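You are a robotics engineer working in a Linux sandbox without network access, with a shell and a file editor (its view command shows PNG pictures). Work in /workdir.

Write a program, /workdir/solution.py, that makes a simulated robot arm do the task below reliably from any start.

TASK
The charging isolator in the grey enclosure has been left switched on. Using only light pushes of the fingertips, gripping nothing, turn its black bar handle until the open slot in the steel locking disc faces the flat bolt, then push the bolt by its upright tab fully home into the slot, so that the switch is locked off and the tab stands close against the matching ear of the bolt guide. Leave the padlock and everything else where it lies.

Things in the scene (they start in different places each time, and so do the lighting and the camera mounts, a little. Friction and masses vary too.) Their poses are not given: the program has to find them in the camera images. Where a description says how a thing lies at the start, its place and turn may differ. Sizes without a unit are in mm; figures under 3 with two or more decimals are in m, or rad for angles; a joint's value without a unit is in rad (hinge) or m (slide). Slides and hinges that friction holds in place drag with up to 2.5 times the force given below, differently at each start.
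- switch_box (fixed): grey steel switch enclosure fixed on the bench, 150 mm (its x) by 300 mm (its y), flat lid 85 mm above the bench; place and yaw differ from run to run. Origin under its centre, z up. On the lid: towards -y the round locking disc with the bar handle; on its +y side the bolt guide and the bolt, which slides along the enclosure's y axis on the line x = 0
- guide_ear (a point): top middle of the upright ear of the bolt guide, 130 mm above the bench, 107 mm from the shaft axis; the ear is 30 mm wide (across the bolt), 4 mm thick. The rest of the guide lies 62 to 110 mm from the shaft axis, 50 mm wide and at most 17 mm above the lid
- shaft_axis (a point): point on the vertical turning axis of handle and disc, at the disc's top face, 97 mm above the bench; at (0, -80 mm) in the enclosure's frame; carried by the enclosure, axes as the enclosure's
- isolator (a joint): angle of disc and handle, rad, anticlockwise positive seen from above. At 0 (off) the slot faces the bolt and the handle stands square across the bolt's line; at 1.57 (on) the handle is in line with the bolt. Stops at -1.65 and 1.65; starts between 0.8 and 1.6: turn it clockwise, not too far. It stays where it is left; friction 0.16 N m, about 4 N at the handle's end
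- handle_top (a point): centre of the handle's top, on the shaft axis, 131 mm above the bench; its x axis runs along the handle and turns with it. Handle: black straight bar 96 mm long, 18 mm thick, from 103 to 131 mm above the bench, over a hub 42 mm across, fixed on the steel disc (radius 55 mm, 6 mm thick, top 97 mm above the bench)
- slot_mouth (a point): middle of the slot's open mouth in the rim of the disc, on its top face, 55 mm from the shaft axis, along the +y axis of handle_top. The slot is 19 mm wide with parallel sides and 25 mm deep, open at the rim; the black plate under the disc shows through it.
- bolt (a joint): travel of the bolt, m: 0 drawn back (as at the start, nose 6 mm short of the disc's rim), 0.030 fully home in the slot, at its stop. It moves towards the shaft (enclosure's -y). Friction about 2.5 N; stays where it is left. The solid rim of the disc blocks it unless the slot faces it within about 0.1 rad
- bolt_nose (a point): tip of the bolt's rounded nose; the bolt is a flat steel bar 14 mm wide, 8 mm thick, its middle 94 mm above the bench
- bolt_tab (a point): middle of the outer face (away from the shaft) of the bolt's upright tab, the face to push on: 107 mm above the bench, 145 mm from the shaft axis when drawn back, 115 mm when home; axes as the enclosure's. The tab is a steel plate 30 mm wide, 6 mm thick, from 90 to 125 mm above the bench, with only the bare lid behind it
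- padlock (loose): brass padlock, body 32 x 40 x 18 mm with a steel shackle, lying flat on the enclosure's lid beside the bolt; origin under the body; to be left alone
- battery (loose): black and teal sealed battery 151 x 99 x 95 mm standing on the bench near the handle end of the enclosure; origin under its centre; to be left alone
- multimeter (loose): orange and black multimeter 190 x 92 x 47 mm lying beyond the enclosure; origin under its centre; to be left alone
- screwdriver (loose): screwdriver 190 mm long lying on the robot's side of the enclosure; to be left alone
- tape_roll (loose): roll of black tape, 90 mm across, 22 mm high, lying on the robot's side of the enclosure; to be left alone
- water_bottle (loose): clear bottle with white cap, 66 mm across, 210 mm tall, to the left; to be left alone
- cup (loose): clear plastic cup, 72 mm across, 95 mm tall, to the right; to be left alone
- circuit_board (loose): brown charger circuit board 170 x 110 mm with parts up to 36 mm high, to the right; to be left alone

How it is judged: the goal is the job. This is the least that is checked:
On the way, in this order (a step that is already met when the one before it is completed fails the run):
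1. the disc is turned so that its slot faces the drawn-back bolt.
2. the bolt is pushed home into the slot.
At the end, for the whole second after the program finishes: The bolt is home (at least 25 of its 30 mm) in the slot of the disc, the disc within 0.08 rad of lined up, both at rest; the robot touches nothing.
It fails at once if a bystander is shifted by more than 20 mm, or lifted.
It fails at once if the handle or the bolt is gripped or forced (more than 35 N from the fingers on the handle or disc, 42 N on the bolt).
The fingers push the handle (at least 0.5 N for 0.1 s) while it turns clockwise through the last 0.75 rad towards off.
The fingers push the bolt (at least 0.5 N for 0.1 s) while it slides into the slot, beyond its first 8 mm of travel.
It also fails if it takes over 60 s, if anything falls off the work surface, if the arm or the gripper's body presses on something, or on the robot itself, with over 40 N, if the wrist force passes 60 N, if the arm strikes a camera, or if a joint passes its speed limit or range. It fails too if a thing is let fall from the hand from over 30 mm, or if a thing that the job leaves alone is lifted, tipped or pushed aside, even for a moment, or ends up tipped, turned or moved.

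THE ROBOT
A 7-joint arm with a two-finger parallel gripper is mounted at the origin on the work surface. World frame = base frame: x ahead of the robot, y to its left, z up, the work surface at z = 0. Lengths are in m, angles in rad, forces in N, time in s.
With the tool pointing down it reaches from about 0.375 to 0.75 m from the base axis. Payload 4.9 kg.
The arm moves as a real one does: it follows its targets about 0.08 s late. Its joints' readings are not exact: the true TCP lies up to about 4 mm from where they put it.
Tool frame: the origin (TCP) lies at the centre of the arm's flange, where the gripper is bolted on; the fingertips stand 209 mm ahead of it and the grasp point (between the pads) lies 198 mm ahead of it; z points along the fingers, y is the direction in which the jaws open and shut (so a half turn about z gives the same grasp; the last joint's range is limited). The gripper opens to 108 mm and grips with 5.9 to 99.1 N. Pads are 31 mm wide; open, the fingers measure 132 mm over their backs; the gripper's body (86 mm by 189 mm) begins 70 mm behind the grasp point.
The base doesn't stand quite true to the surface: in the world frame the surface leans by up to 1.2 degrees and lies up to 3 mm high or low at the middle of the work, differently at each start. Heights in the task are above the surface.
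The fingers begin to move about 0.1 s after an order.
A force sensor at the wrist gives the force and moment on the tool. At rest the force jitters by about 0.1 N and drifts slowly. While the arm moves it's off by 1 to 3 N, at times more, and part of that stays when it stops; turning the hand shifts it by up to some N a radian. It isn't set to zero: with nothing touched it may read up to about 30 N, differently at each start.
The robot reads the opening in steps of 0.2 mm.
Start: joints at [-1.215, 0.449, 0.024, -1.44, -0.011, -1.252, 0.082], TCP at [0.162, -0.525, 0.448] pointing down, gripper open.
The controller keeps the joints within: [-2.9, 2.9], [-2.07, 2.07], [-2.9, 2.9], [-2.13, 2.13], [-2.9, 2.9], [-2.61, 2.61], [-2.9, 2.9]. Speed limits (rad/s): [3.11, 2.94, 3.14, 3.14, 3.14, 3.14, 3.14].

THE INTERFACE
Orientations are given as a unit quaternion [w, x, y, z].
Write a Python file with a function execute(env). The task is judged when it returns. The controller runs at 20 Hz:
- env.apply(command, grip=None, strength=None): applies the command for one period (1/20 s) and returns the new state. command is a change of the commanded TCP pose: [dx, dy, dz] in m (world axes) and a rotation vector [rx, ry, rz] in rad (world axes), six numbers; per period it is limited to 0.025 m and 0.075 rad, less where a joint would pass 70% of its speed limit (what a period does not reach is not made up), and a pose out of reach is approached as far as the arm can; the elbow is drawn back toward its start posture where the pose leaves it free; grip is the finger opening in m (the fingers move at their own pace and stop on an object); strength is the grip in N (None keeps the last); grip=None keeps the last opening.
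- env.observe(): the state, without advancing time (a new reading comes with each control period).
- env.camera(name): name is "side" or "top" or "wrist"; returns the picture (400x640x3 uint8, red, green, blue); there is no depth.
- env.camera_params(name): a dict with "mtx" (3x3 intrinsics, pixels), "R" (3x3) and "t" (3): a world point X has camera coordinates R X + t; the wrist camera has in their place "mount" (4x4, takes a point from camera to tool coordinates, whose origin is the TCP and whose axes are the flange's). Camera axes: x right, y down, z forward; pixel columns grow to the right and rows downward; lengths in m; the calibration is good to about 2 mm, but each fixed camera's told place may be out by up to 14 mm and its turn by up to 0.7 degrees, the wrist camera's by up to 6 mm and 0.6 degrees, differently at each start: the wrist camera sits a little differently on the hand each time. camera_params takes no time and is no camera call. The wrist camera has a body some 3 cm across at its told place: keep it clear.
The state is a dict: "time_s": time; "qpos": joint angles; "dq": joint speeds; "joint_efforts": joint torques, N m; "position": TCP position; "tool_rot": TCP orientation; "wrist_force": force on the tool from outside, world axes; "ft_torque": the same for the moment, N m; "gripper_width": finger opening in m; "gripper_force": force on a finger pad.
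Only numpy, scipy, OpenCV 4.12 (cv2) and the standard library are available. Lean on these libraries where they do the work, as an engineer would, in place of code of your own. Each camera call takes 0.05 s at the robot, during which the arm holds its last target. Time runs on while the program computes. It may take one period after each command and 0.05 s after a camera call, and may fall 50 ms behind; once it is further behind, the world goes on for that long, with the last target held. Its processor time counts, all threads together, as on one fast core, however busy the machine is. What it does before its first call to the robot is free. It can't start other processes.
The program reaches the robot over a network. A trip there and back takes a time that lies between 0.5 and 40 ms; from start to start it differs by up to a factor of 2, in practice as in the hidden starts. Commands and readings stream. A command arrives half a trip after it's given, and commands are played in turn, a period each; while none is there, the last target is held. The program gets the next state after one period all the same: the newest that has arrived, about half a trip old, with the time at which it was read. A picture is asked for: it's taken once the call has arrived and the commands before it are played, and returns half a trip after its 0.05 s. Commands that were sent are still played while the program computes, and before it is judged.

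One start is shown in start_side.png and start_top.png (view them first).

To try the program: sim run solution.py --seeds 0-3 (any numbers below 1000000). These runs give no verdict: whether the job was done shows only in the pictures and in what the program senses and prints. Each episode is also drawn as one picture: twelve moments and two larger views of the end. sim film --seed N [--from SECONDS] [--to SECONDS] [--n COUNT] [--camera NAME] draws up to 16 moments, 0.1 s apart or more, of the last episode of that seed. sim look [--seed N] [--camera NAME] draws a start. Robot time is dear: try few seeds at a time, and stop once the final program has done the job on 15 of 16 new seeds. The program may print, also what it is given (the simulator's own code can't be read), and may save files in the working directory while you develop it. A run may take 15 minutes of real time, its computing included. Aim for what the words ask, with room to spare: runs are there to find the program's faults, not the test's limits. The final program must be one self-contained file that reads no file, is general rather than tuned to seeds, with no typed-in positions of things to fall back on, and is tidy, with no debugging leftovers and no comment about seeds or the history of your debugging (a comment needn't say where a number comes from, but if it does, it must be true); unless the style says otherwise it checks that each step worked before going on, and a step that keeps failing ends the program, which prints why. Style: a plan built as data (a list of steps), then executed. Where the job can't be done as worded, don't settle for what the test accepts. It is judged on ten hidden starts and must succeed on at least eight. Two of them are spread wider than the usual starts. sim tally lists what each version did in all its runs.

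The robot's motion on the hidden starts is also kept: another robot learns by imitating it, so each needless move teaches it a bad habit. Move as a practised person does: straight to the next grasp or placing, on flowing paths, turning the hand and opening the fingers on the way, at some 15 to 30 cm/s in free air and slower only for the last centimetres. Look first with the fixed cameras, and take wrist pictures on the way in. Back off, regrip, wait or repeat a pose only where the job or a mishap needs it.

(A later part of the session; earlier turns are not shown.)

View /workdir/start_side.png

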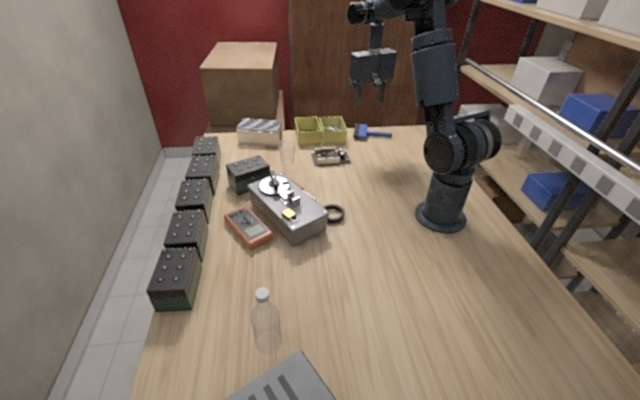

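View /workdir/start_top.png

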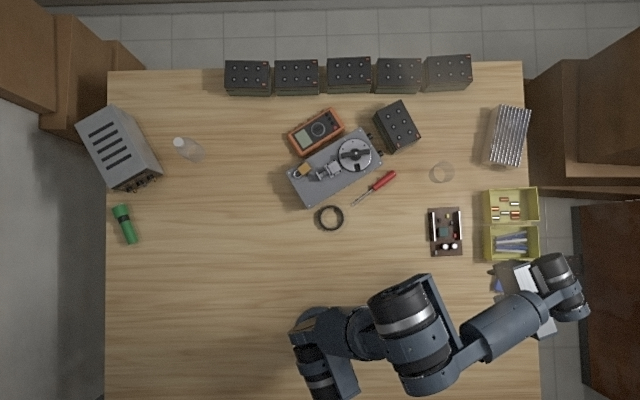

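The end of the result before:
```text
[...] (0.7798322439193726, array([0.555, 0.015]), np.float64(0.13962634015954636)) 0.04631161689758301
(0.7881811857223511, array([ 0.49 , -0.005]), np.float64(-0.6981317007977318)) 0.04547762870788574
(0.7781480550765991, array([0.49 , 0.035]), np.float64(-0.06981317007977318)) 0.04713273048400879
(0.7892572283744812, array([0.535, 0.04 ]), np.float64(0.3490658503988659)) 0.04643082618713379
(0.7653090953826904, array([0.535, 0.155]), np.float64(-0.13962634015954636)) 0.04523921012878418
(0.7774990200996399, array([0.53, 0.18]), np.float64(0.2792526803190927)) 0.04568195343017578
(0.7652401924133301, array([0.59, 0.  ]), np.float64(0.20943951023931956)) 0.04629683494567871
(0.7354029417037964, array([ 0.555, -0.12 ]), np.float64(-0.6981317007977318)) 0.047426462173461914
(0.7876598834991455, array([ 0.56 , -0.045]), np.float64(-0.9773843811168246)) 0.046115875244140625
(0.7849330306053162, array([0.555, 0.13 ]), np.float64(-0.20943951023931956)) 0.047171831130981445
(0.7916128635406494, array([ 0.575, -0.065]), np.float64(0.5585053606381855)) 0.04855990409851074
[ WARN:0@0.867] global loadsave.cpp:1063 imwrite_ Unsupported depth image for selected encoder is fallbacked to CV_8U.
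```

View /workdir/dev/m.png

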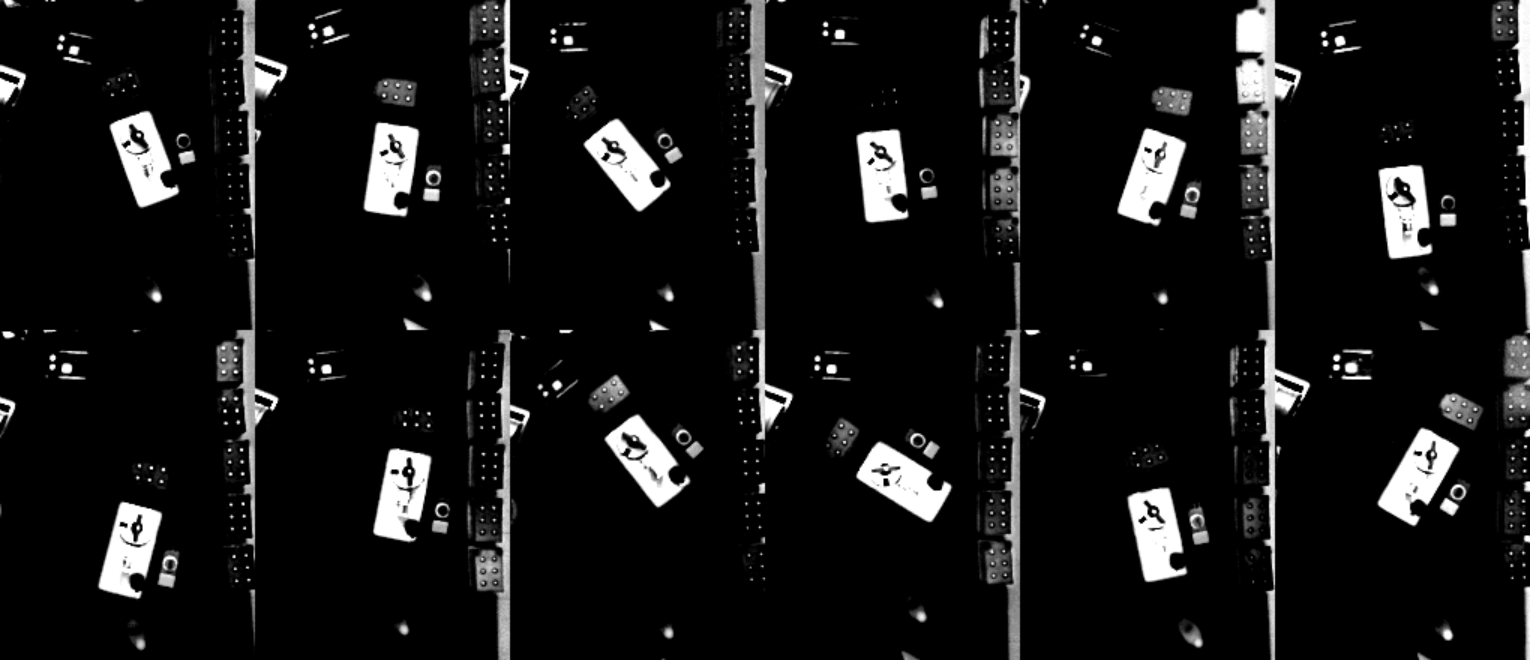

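```bash
cd /workdir; cat dev/coarse.py > dev/probe2.py; cat >> dev/probe2.py <<'E'
import pickle,time
def execute(env):
    s=env.observe(); log=[]
    top=env.camera('top'); side=env.camera('side')
    sc,c,yaw=coarse(top,env.camera_params('top'))
    def shot():
        s=env.observe(); im=env.camera('wrist'); log.append((s,im))
    shot()
    cur=[np.array(s['position']),Rot.from_quat(s['tool_rot'],scalar_first=True)]
    def go(loc,z,phi,T):
        p=np.r_[c+rot2(yaw)@(np.array(loc)+[0,-.08]),z+.209]
        R=Rot.from_euler('z',yaw+phi)*Rot.from_euler('x',np.pi)
        dp=p-cur[0]; dr=(R*cur[1].inv()).as_rotvec()
        u=np.linspace(0,1,int(T*20)+1); u=np.diff(3*u**2-2*u**3)
        for k in u: env.apply(np.r_[dp*k,dr*k],grip=0.,strength=20)
        for k in range(6): s=env.apply(np.zeros(6))
        cur[:]=p,R
        print(np.round(s['position']-p,4),np.round(s['qpos'],2),np.round(s['wrist_force'],1),s['gripper_width'],s['gripper_force'])
        shot()
    go((0.0,-.06),.22,.2,3.2)
    go((.027,-.03),.16,.2,.8)
    go((-.03,-.03),.145,-.4,1.0)
    go((0,.175),.145,0,1.2)
    pickle.dump(dict(log=log,top=top,side=side,c=c,yaw=yaw,P={n:env.camera_params(n) for n in ('top','side','wrist')}),open('/workdir/dev/q_%d.pkl'%int(time.time()*1000),'wb'))
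E
sim run dev/probe2.py --seeds 4-6; cd dev; python3 -c "
import pickle,glob,cv2,numpy as np
ds=[pickle.load(open(f,'rb')) for f in sorted(glob.glob('q_*'))]
cv2.imwrite('m.png',np.hstack([np.vstack([im for s,im in d['log'][1:]]) for d in ds])[...,::-1])
for d in ds: print(d['P']['wrist'],d['yaw'])
"
```

View /workdir/dev/m.png

```text
seed 4: ran (9.25 s)
  peaks (forces smoothed over 0.04 s; joint_speed as a share of its limit): {'wrist_N': 1.14, 'joint_speed': 0.28}
  printed:
    [-0.0002 -0.0003  0.0004] [-0.31  0.2   0.17 -1.85 -0.04 -1.09  0.3 ] [-7.3 -1.  -2.3] 0.000486 0.0
    [-0.0001 -0.0001  0.0007] [-0.22  0.35  0.1  -1.83 -0.04 -0.96  0.33] [-7.6 -1.  -2.7] 0.000486 0.0
    [ 0.     -0.      0.0004] [-0.01  0.32 -0.08 -1.95  0.03 -0.88  0.92] [-8.2 -1.  -2.4] 0.000486 0.0
    [-0.0001 -0.0002  0.    ] [ 0.15  0.54  0.09 -1.56 -0.06 -1.04  0.88] [-7.3 -0.9 -2.4] 0.000486 0.0
seed 5: ran (9.22 s)
  peaks (forces smoothed over 0.04 s; joint_speed as a share of its limit): {'wrist_N': 1.16, 'joint_speed': 0.24}
  printed:
    [-0.0002 -0.0005  0.0003] [-0.36  0.3   0.22 -1.71 -0.07 -1.14 -0.17] [ 1.3 -9.2 -1.8] 0.000486 0.0
    [-0.0002 -0.0004  0.0005] [-0.23  0.42  0.15 -1.71 -0.07 -1.01 -0.12] [ 1.  -8.8 -2.1] 0.000486 0.0
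    [ 0.0001 -0.0001  0.    ] [-0.08  0.38 -0.06 -1.85  0.03 -0.91  0.39] [ 1.5 -8.5 -2. ] 0.000486 0.0
    [ 0.     -0.0009  0.0004] [ 0.23  0.46  0.08 -1.71 -0.04 -0.98  0.46] [ 1.1 -9.2 -1.7] 0.000486 0.0
seed 6: ran (9.17 s)
  peaks (forces smoothed over 0.04 s; joint_speed as a share of its limit): {'wrist_N': 1.1, 'joint_speed': 0.22}
  printed:
    [-0.0003 -0.0005  0.0009] [-0.34  0.54  0.34 -1.34 -0.18 -1.29 -0.55] [-5.2  8.6  1.1] 0.000486 0.0
    [-0.0003 -0.0004  0.0008] [-0.22  0.61  0.24 -1.38 -0.15 -1.16 -0.51] [-4.9  8.8  1.2] 0.000486 0.0
    [ 0.0001 -0.0001  0.0003] [-0.13  0.57  0.03 -1.52 -0.02 -1.05 -0.05] [-4.8  9.5  1.2] 0.000486 0.0
    [-0.0001 -0.001   0.0007] [ 0.2   0.48  0.09 -1.67 -0.05 -0.99 -0.04] [-5.   8.8  1.3] 0.000486 0.0
seed 4 drawn, picture: /workdir/pics/film_5_4.png
seed 5 drawn, picture: /workdir/pics/film_5_5.png
seed 6 drawn, picture: /workdir/pics/film_5_6.png
3 run
{'mtx': array([[356.53552373,   0.        , 319.42366453],
       [  0.        , 356.53552373, 199.77494174],
       [  0.        ,   0.        ,   1.        ]]), 'mount': array([[ 4.05754198e-04, -9.70782945e-01, -2.39958973e-01,
         7.29407607e-02],
       [ 9.99998896e-01,  5.08559887e-05,  1.48518565e-03,
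        -1.54639575e-02],
       [-1.42958955e-03, -2.39959310e-01,  9.70781894e-01,
         1.89475005e-02],
       [ 0.00000000e+00,  0.00000000e+00,  0.00000000e+00,
         1.00000000e+00]])} -0.13962634015954636
{'mtx': array([[356.53552373,   0.        , 319.42366453],
       [  0.        , 356.53552373, 199.77494174],
       [  0.        ,   0.        ,   1.        ]]), 'mount': array([[ 4.05754198e-04, -9.70782945e-01, -2.39958973e-01,
         7.29365038e-02],
       [ 9.99998896e-01,  5.08559887e-05,  1.48518565e-03,
        -1.54705204e-02],
       [-1.42958955e-03, -2.39959310e-01,  9.70781894e-01,
         1.89484063e-02],
       [ 0.00000000e+00,  0.00000000e+00,  0.00000000e+00,
         1.00000000e+00]])} 0.3490658503988659
{'mtx': array([[356.53552373,   0.        , 319.42366453],
       [  0.        , 356.53552373, 199.77494174],
       [  0.        ,   0.        ,   1.        ]]), 'mount': array([[ 4.05754198e-04, -9.70782945e-01, -2.39958973e-01,
         7.29363929e-02],
       [ 9.99998896e-01,  5.08559887e-05,  1.48518565e-03,
        -1.54703376e-02],
       [-1.42958955e-03, -2.39959310e-01,  9.70781894e-01,
         1.89484647e-02],
       [ 0.00000000e+00,  0.00000000e+00,  0.00000000e+00,
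         1.00000000e+00]])} -0.6283185307179586
```

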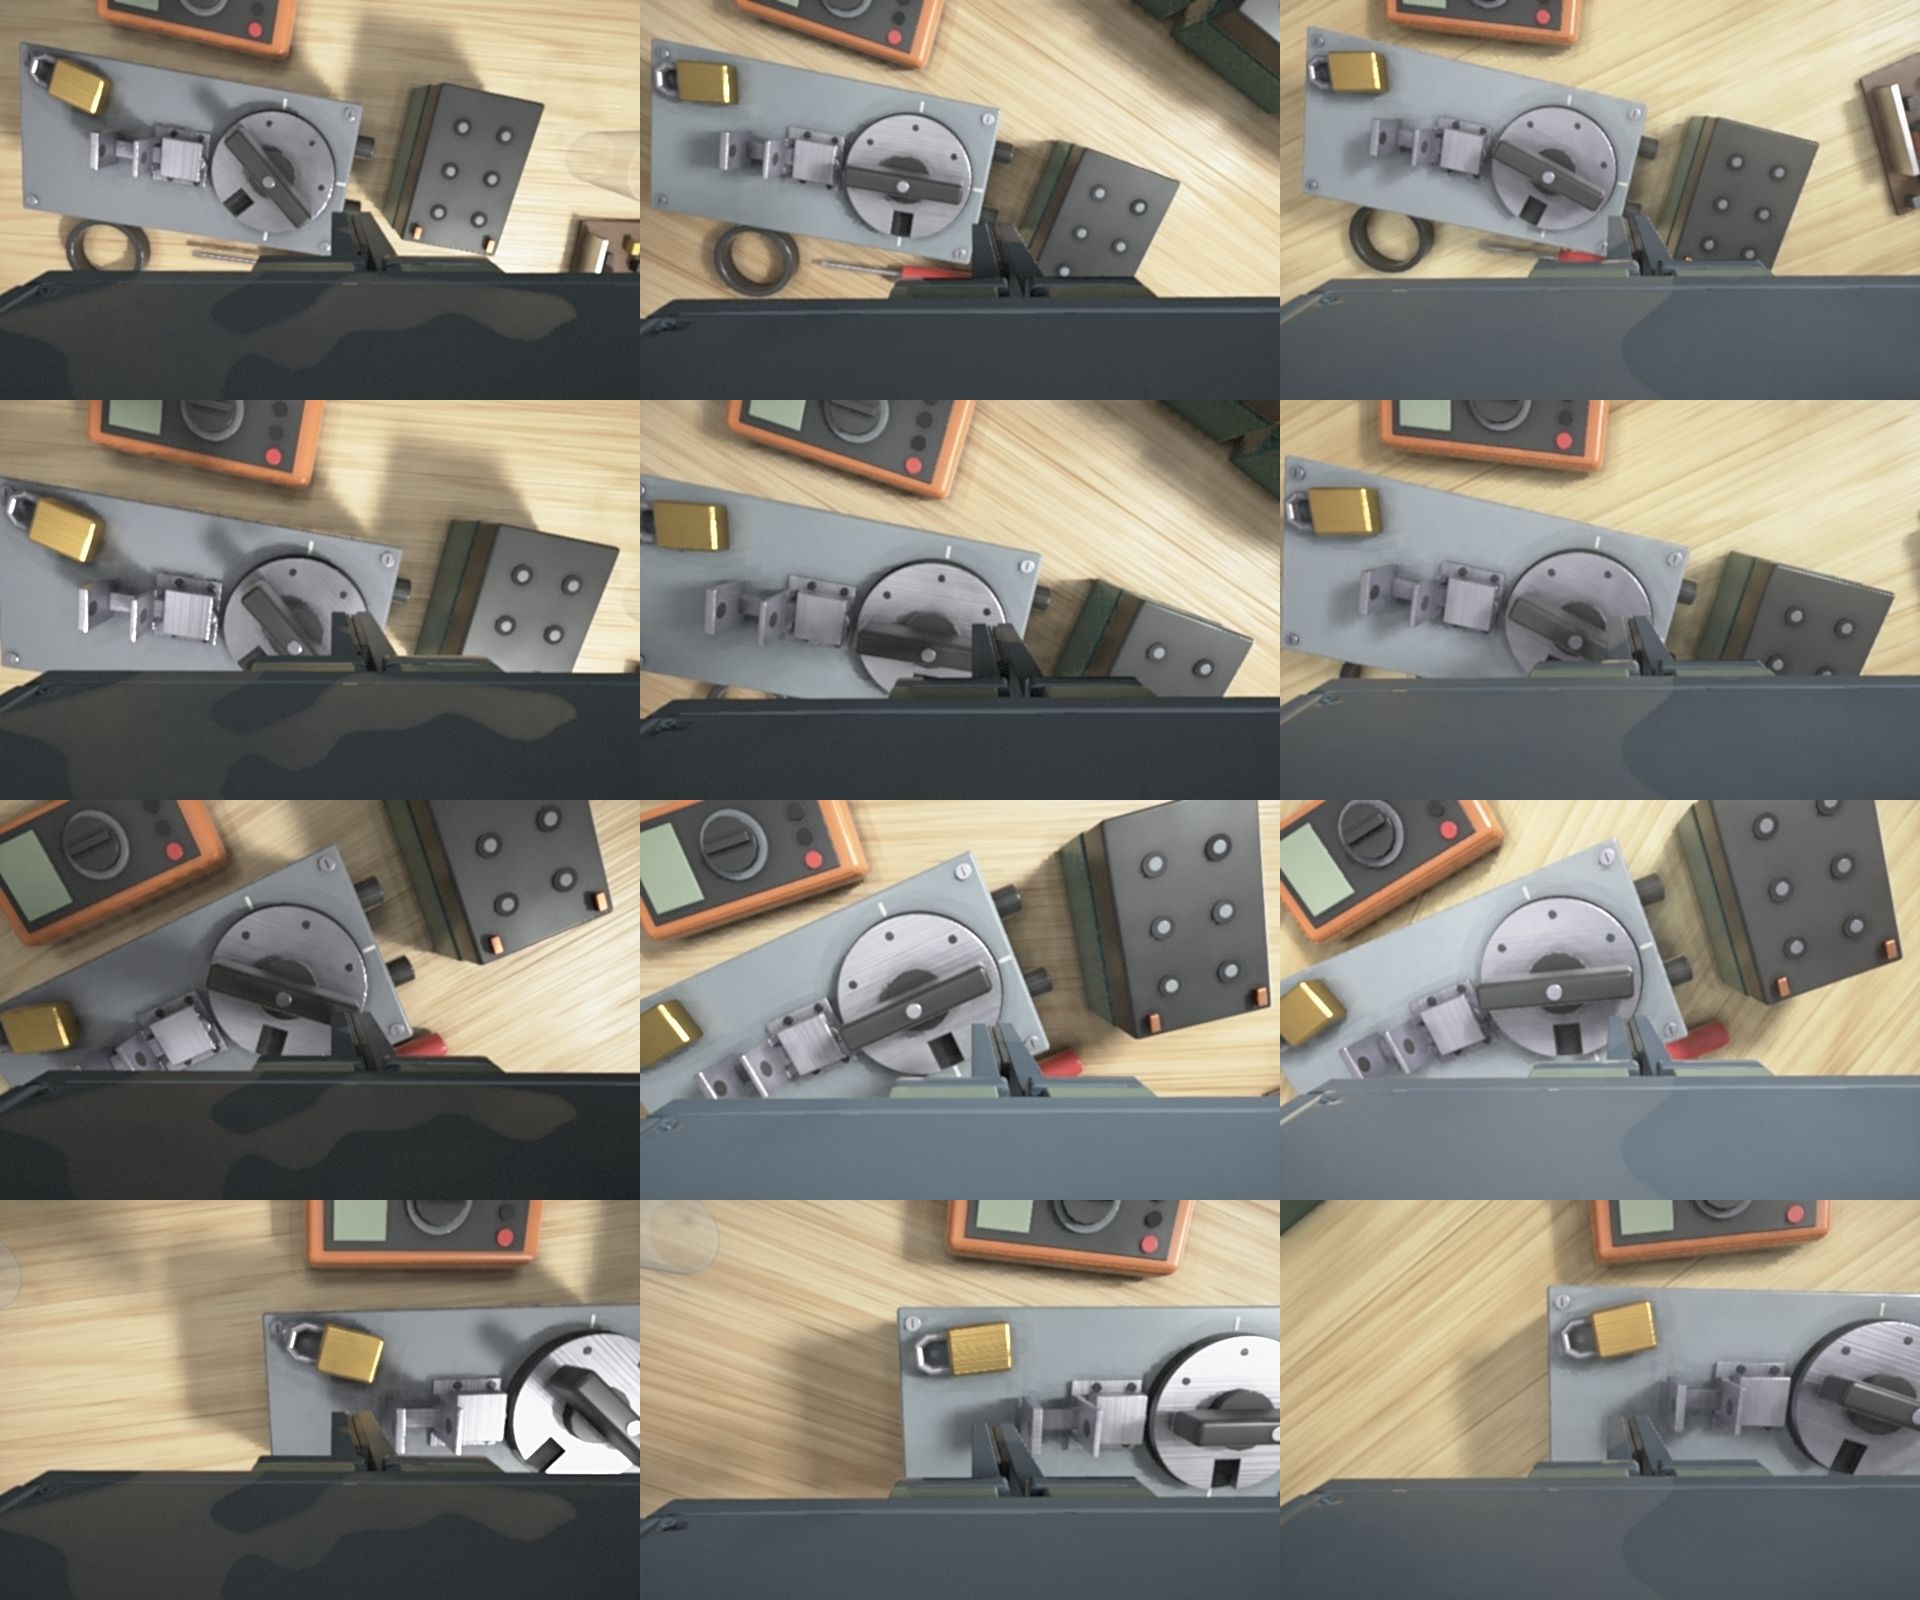

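```bash
cd /workdir/dev; python3 -c "
import pickle,glob,cv2,numpy as np
ds=[pickle.load(open(f,'rb')) for f in sorted(glob.glob('q_*'))]
g=lambda im:(255*(im/255.)**.7).astype(np.uint8)
a=np.vstack([cv2.resize(g(d['log'][0][1][190:310,40:640]),None,fx=3,fy=3,interpolation=cv2.INTER_CUBIC) for d in ds])
b=np.hstack([cv2.resize(g(d['log'][4][1][200:300,305:405]),None,fx=6,fy=6,interpolation=cv2.INTER_CUBIC) for d in ds])
cv2.imwrite('m.png',np.vstack([a,b])[...,::-1])
"
```

View /workdir/dev/m.png

View /workdir/pics/film_5_5.png

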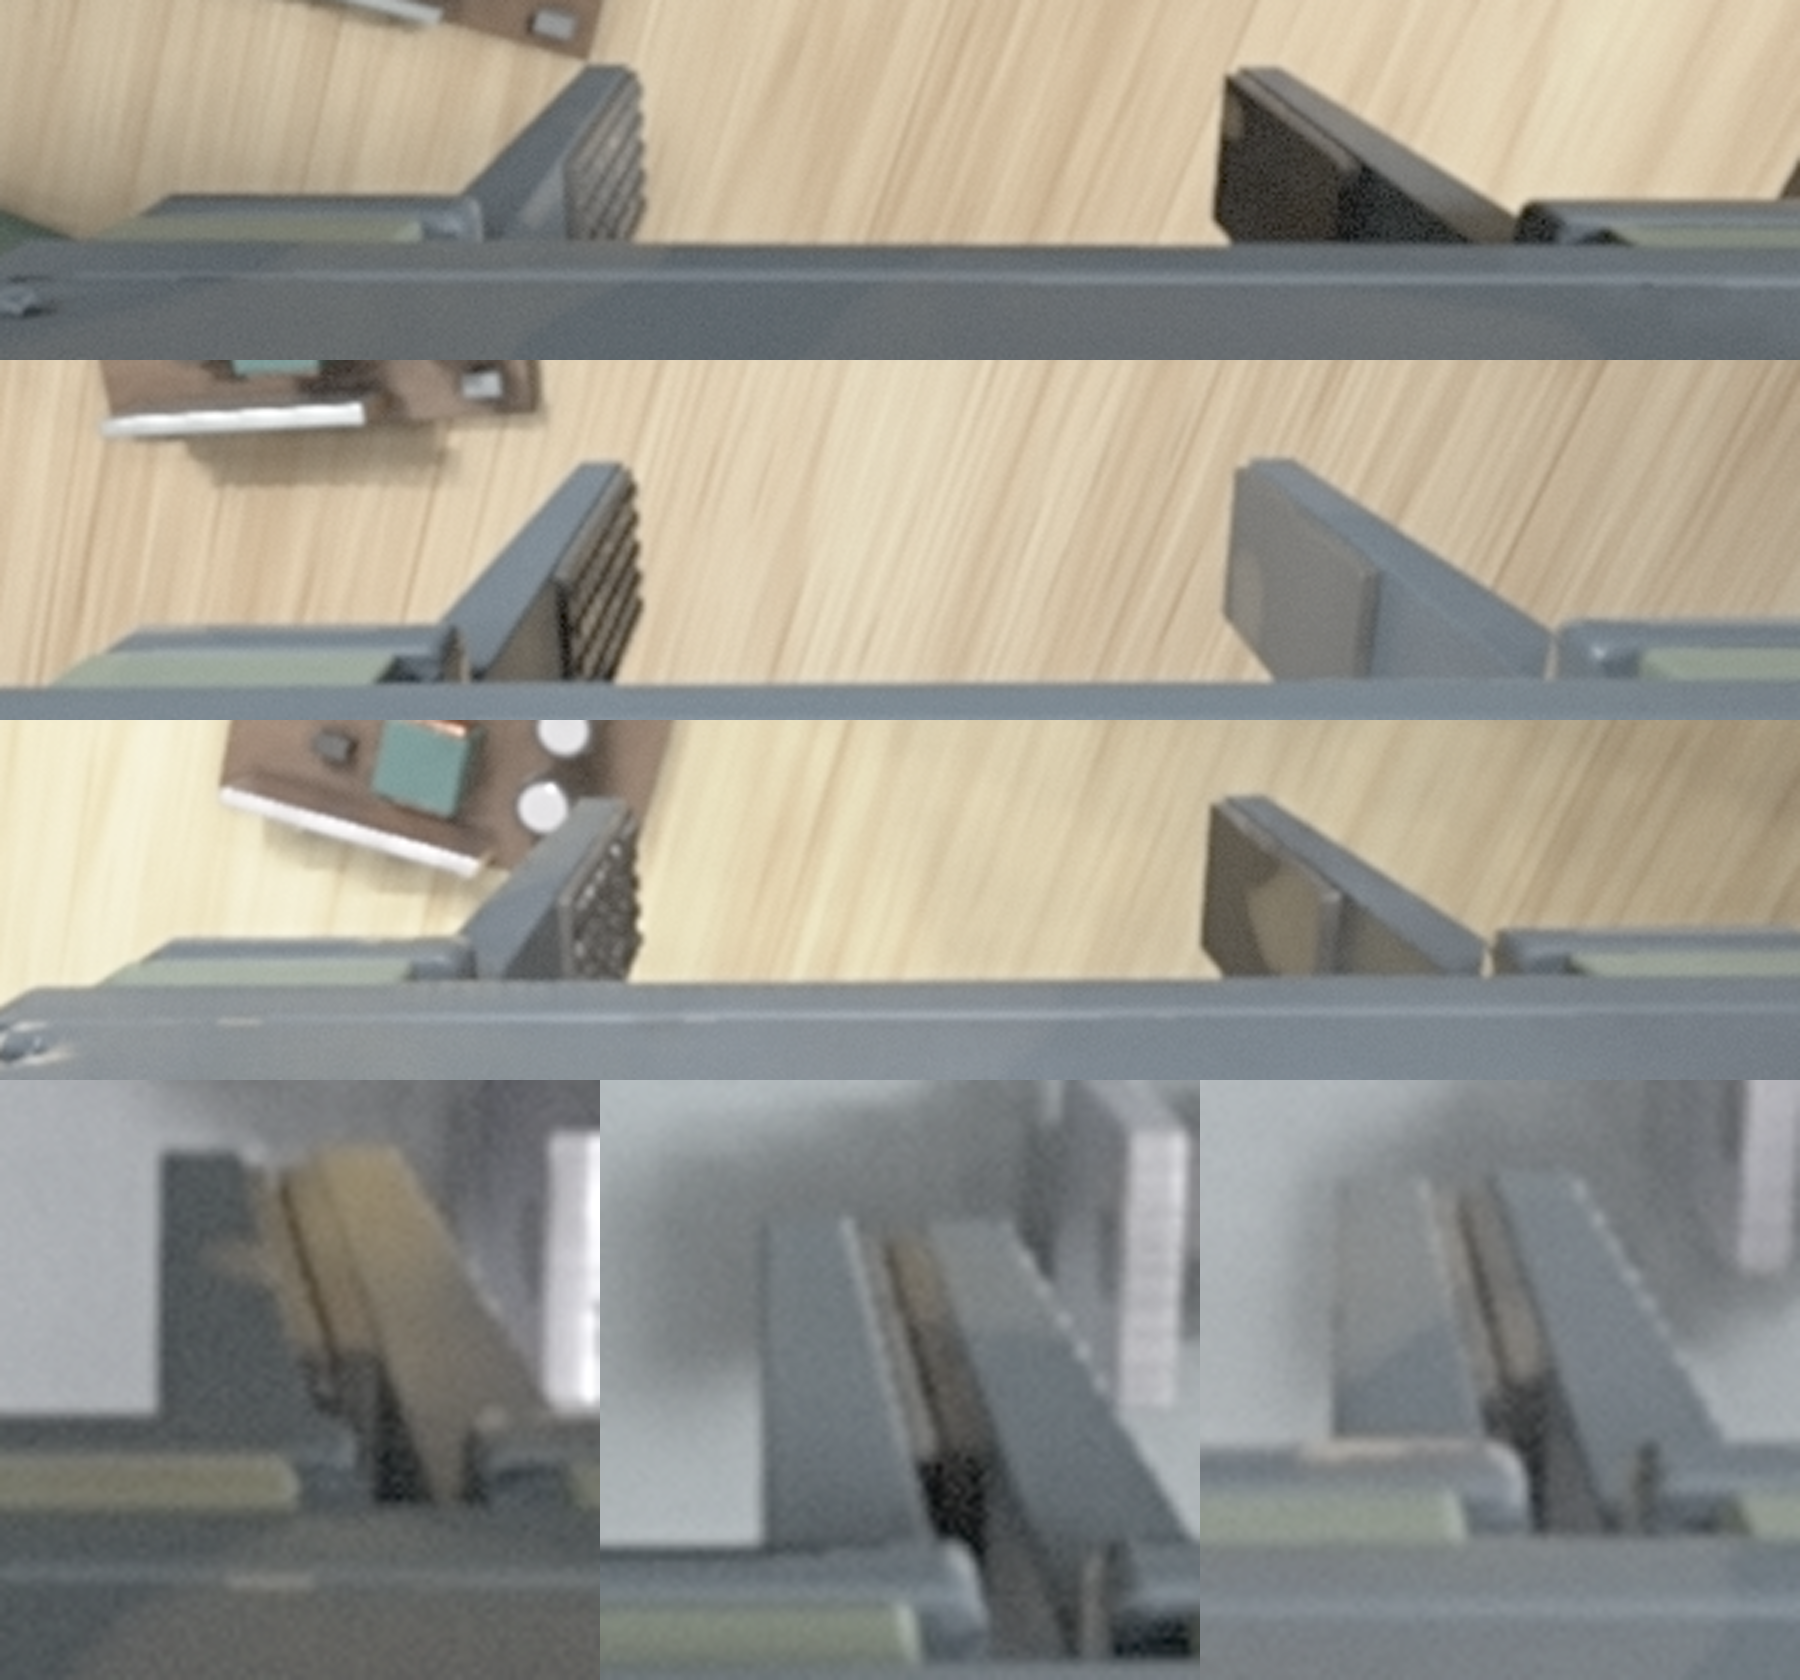

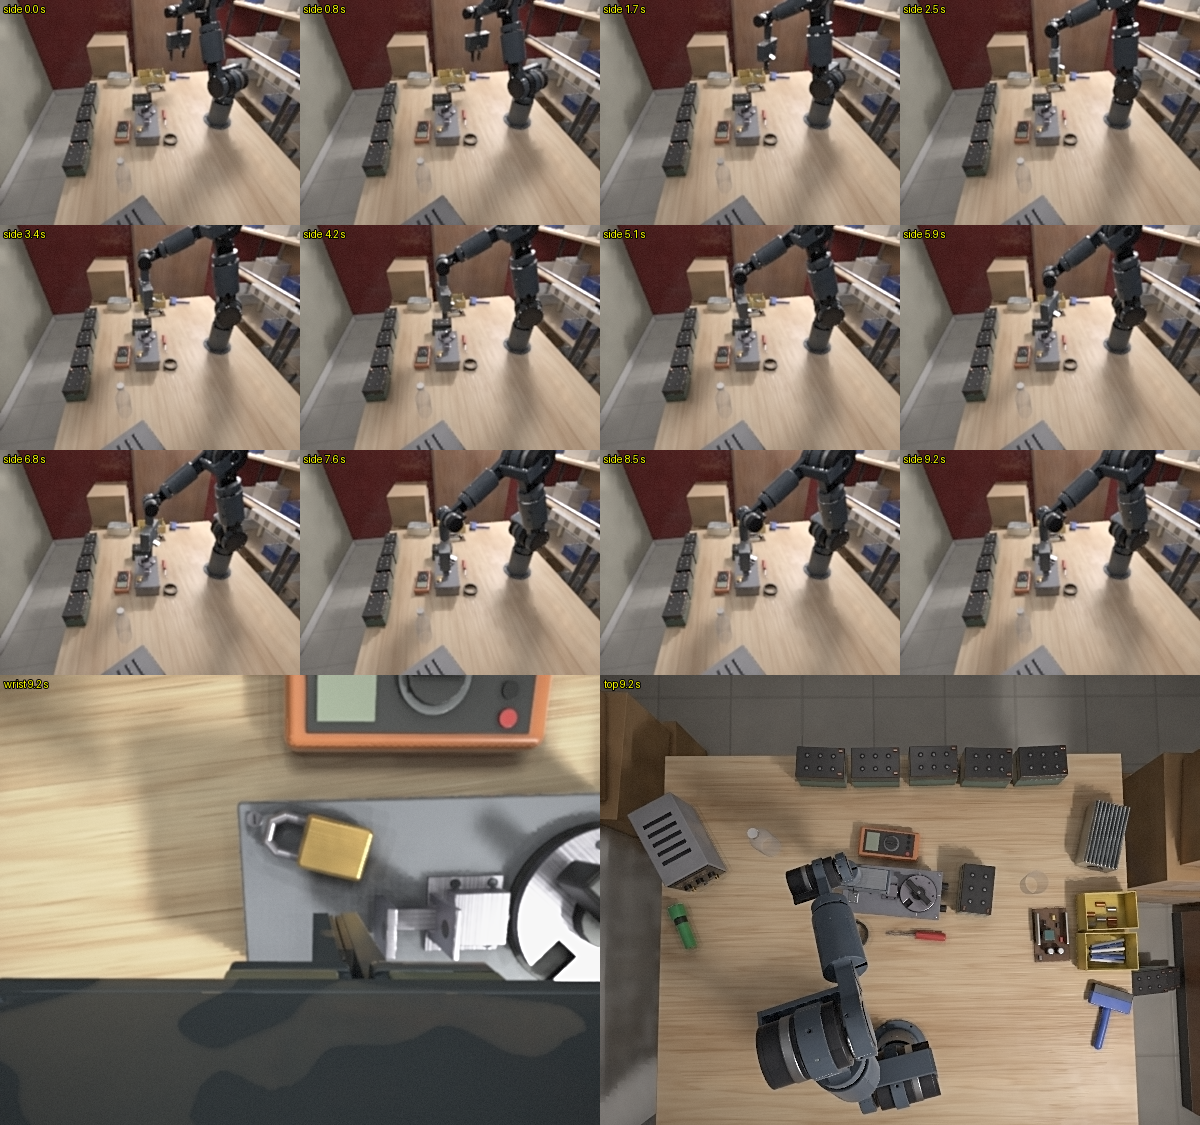

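```bash
cd /workdir; for s in $(seq 20 39); do f=$(sim look --seed $s --camera wrist | cut -d' ' -f2); cp $f dev/w_$s.png; done; cd dev
cat > vis.py <<'E'
import numpy as np, cv2
from scipy.optimize import least_squares
from scipy.spatial.transform import Rotation
MM=1e-3
def frame(xyz=(0,0,0),rotvec=(0,0,0)):
    T=np.eye(4); T[:3,:3]=cv2.Rodrigues(np.array(rotvec,float))[0]; T[:3,3]=xyz; return T
def carry(T,p): return p@T[:3,:3].T+T[:3,3]
def project(K,p): return p[...,:2]/p[...,2:]*np.diag(K)[:2]+K[:2,2]
BRIGHT,BLUE=0,1
def features(image):
    rgb=np.log(cv2.GaussianBlur(image.astype(np.float32),(0,0),.8)+20)
    return np.dstack([(rgb[...,0]+rgb[...,1])/2, 2*(rgb[...,2]-rgb[...,0])])
def sample(f,uv):
    uv=uv.astype(np.float32)
    return cv2.remap(f,uv,None,cv2.INTER_LINEAR,borderMode=cv2.BORDER_REPLICATE)
def line(a,b,step,ch=BRIGHT):
    a,b=np.array(a,float),np.array(b,float); L=np.linalg.norm(b-a); n=max(1,round(L/step))
    p=a+np.outer((np.arange(n)+.5)/n,b-a)
    return np.column_stack([p*MM,(p+(b-a)/L*.2)*MM,np.full(n,ch)])
def polyline(ps,step,ch=BRIGHT): return np.vstack([line(a,b,step,ch) for a,b in zip(ps,ps[1:])])
def circle(x,y,z,r,n,sense=1):
    a=sense*np.arange(n)*2*np.pi/n
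    ring=lambda a:np.column_stack([x+r*np.cos(a),y+r*np.sin(a),np.full(n,z)])*MM
    return np.column_stack([ring(a),ring(a+sense*.01),np.full(n,BRIGHT)])
def moved(T,e): return np.column_stack([carry(T,e[:,:3]),carry(T,e[:,3:6]),e[:,6]])
def on_image(K,e):
    uv=project(K,e[:,:3]); t=project(K,e[:,3:6])-uv; t/=np.linalg.norm(t,axis=1)[:,None]
    return uv,np.column_stack([t[:,1],-t[:,0]])
def contrast(f,uv,n,ch,shifts,gap):
    at=uv[:,None]+shifts
    d=sample(f,at+gap*n[:,None])-sample(f,at-gap*n[:,None])
    return d[np.arange(len(uv)),:,ch.astype(int)]
def best_shift(f,K,e,reach,step):
    uv,n=on_image(K,e)
    g=np.arange(-reach,reach+1,step); sh=np.stack(np.meshgrid(g,g),-1).reshape(-1,2)
    s=np.clip(contrast(f,uv,n,e[:,6],sh,step),-.3,.3).mean(0)
    return s.max(),sh[s.argmax()]
def fit(f,K,model,x,prior,sigma,visible,reaches,dbg=None):
    for reach in reaches:
        e=model(x); uv,n=on_image(K,e)
        keep=visible(x,e[:,:3])&(uv>4).all(1)&(uv<np.array(f.shape[1::-1])-5).all(1)
        s=np.arange(-reach,reach+.1,.5)
        c=contrast(f,uv,n,e[:,6],s[None,:,None]*n[:,None],.8)
        k=(c*(1-.5*(s/reach)**2))[:,1:-1].argmax(1)+1; i=np.arange(len(k))
        a,b,d=c[i,k-1],c[i,k],c[i,k+1]
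        off=s[k]+.5*np.clip(.5*(a-d)/np.minimum(a-2*b+d,-1e-6),-1,1)
        ok=keep&(b>.05)
        tgt=(uv+off[:,None]*n)[ok]
        res=lambda x:((project(K,model(x)[ok,:3])-tgt)*n[ok]).sum(1)
        sc=reach/5
        def cost(x):
            r=res(x)
            return np.r_[np.sign(r)*sc*np.sqrt(np.log1p((r/sc)**2)),(x-prior)/sigma]
        x=least_squares(cost,x,x_scale=sigma,method='lm',max_nfev=60,xtol=1e-3,ftol=1e-3).x
    r=np.full(len(e),np.nan); r[ok]=res(x)
    if dbg is not None: dbg.update(uv=project(K,model(x)[:,:3]),tgt=tgt,r=r,keep=keep)
    return x,keep,np.abs(r)<1.
def finger_edges(back=66,half=15.5,tip=209,pad=54):
    out=[]
    for s in (1,-1):
        e=[line((half,s*back,170),(half,s*back,tip-2),2.5),line((half,s*(back-1),tip),(half,s*(pad+4),tip),.8),line((half-4,s*pad,tip-1),(-half+4,s*pad,tip-1),2)]
        e=np.vstack(e)
        if s>0: e=e[:,[3,4,5,0,1,2,6]]
        out.append(e)
    return np.vstack(out)
def draw(im,d,z=3):
    o=cv2.resize(im,None,fx=z,fy=z,interpolation=cv2.INTER_CUBIC)
    for p in d['uv'][d['keep']]: cv2.circle(o,tuple(np.round((p+.5)*z-.5).astype(int)),1,(255,0,0),-1)
    for p in d['tgt']: cv2.circle(o,tuple(np.round((p+.5)*z-.5).astype(int)),1,(0,255,0),-1)
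    return o
def calib(im,K,mount,E,dbg=None):
    f=features(im); inv=np.linalg.inv(mount)
    model=lambda x:moved(frame(x[:3],x[3:])@inv,E)
    e=model(np.zeros(6)); _,sh=best_shift(f,K,e,18,1.5)
    x=np.zeros(6); x[:2]=sh/K[0,0]*e[:,2].mean()
    x,keep,good=fit(f,K,model,x,np.zeros(6),np.r_[[.004]*3,[.005]*3],lambda x,p:np.ones(len(p),bool),(5,3,2),dbg)
    return mount@np.linalg.inv(frame(x[:3],x[3:])),x,good.mean()
E
cat > t2.py <<'E'
from vis import *
import pickle,glob,time
np.set_printoptions(precision=2,suppress=True,linewidth=200)
d=pickle.load(open(sorted(glob.glob('q_*'))[0],'rb')); P=d['P']['wrist']
o=[];X=[];R=[]
for f in sorted(glob.glob('w_*.png')):
    im=cv2.imread(f)[...,::-1].copy(); g={}; t=time.time()
    M,x,q=calib(im,P['mtx'],P['mount'],finger_edges(),g)
    tip=np.array([0,0,.209]); dt=carry(P['mount']@np.linalg.inv(M),tip)-tip
    print(x[:3]*1e3,np.degrees(x[3:]),dt*1e3,round(q,2),round(time.time()-t,3)); X.append(np.r_[dt*1e3,np.degrees(x[3:])]);R.append(g['r'])
    o.append(draw(im,g)[570:900,550:1650])
print(np.mean(X,0),np.std(X,0)); print(np.nanmedian(R,0))
cv2.imwrite('m.png',np.vstack([np.hstack(o[i:i+2]) for i in range(0,10,2)])[...,::-1])
E
python3 t2.py
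```

View /workdir/dev/m.png

```text
[ 0.7   2.02 -3.74] [ 0.02 -0.04 -0.11] [-0.98  0.6  -4.08] 0.72 0.022
[ 1.19  0.27 -3.16] [0.08 0.02 0.04] [ 0.73  1.22 -3.05] 0.78 0.017
[1.77 2.74 2.23] [-0.04 -0.02 -0.11] [-3.3   1.76  1.47] 0.67 0.017
[ 1.31  4.36 -5.23] [-0.    0.04  0.12] [-3.02  1.4  -6.15] 0.78 0.015
[-4.37 -3.63 -1.83] [ 0.06 -0.07 -0.01] [ 4.17 -4.6  -0.8 ] 0.62 0.012
[-3.72  3.66 -2.51] [-0.03 -0.03  0.06] [-3.07 -3.87 -3.34] 0.5 0.015
[-0.87  6.61 -1.61] [-0.08  0.    0.  ] [-6.3  -0.87 -3.26] 0.75 0.013
[4.1  0.63 0.37] [ 0.03  0.08 -0.05] [-0.59  4.41  0.22] 0.64 0.016
[-1.65 -1.57  0.29] [ 0.07 -0.09 -0.01] [ 1.67 -1.94  0.77] 0.65 0.015
[ 0.51  4.65 -4.42] [-0.1  -0.01 -0.15] [-3.76  0.53 -5.52] 0.65 0.02
[0.9  3.74 3.44] [-0.03  0.05  0.13] [-4.58  1.01  2.38] 0.72 0.016
[ 4.55 -0.64 -3.78] [0.01 0.14 0.04] [ 1.56  5.02 -3.55] 0.69 0.016
[-0.09  1.68 -2.31] [0.06 0.07 0.36] [-0.95 -0.02 -2.61] 0.65 0.018
[ 0.14 -3.51 -2.05] [0.09 0.05 0.08] [ 4.19  0.27 -1.05] 0.61 0.018
[-1.43  5.22 -1.22] [-0.13 -0.06 -0.16] [-5.17 -1.58 -2.58] 0.65 0.021
[1.69 3.84 3.32] [-0.02 -0.06 -0.1 ] [-4.59  1.54  2.29] 0.67 0.018
[ 3.09 -0.1   2.45] [0.03 0.04 0.06] [-0.42  3.21  2.41] 0.74 0.028
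[-1.12  1.72  2.  ] [0.07 0.03 0.23] [-1.97 -1.11  1.6 ] 0.74 0.016
[ 1.61  4.85 -1.72] [0.02 0.05 0.13] [-4.27  1.74 -2.84] 0.78 0.014
[ 3.24 -0.47 -0.97] [ 0.03  0.06 -0.1 ] [ 0.81  3.5  -0.81] 0.71 0.015
[-1.49  0.61 -1.42  0.01  0.01  0.02] [2.94 2.43 2.59 0.06 0.06 0.13]
[-0.27 -0.15 -0.05  0.06  0.2   0.27  0.39  0.53  0.58  0.72  0.79  0.93  0.99  0.96  1.02 -0.36 -0.88 -0.95 -0.97 -1.   -0.99 -0.8  -0.79 -0.88  0.16  0.11  0.18  0.16  0.14  0.14  0.16  0.1   0.09
  0.14  0.15  0.05 -0.25 -0.06  0.09  0.17  0.46  0.51  0.69  0.7   0.77  1.06  1.3   1.27  1.31  1.33  1.33  0.07 -0.28 -0.33 -0.29 -0.19 -0.18 -0.19 -0.1  -0.09  0.4   1.26  0.42  0.68  1.35  0.34
  0.6   1.25  0.41  0.83  1.38  0.2 ]
```

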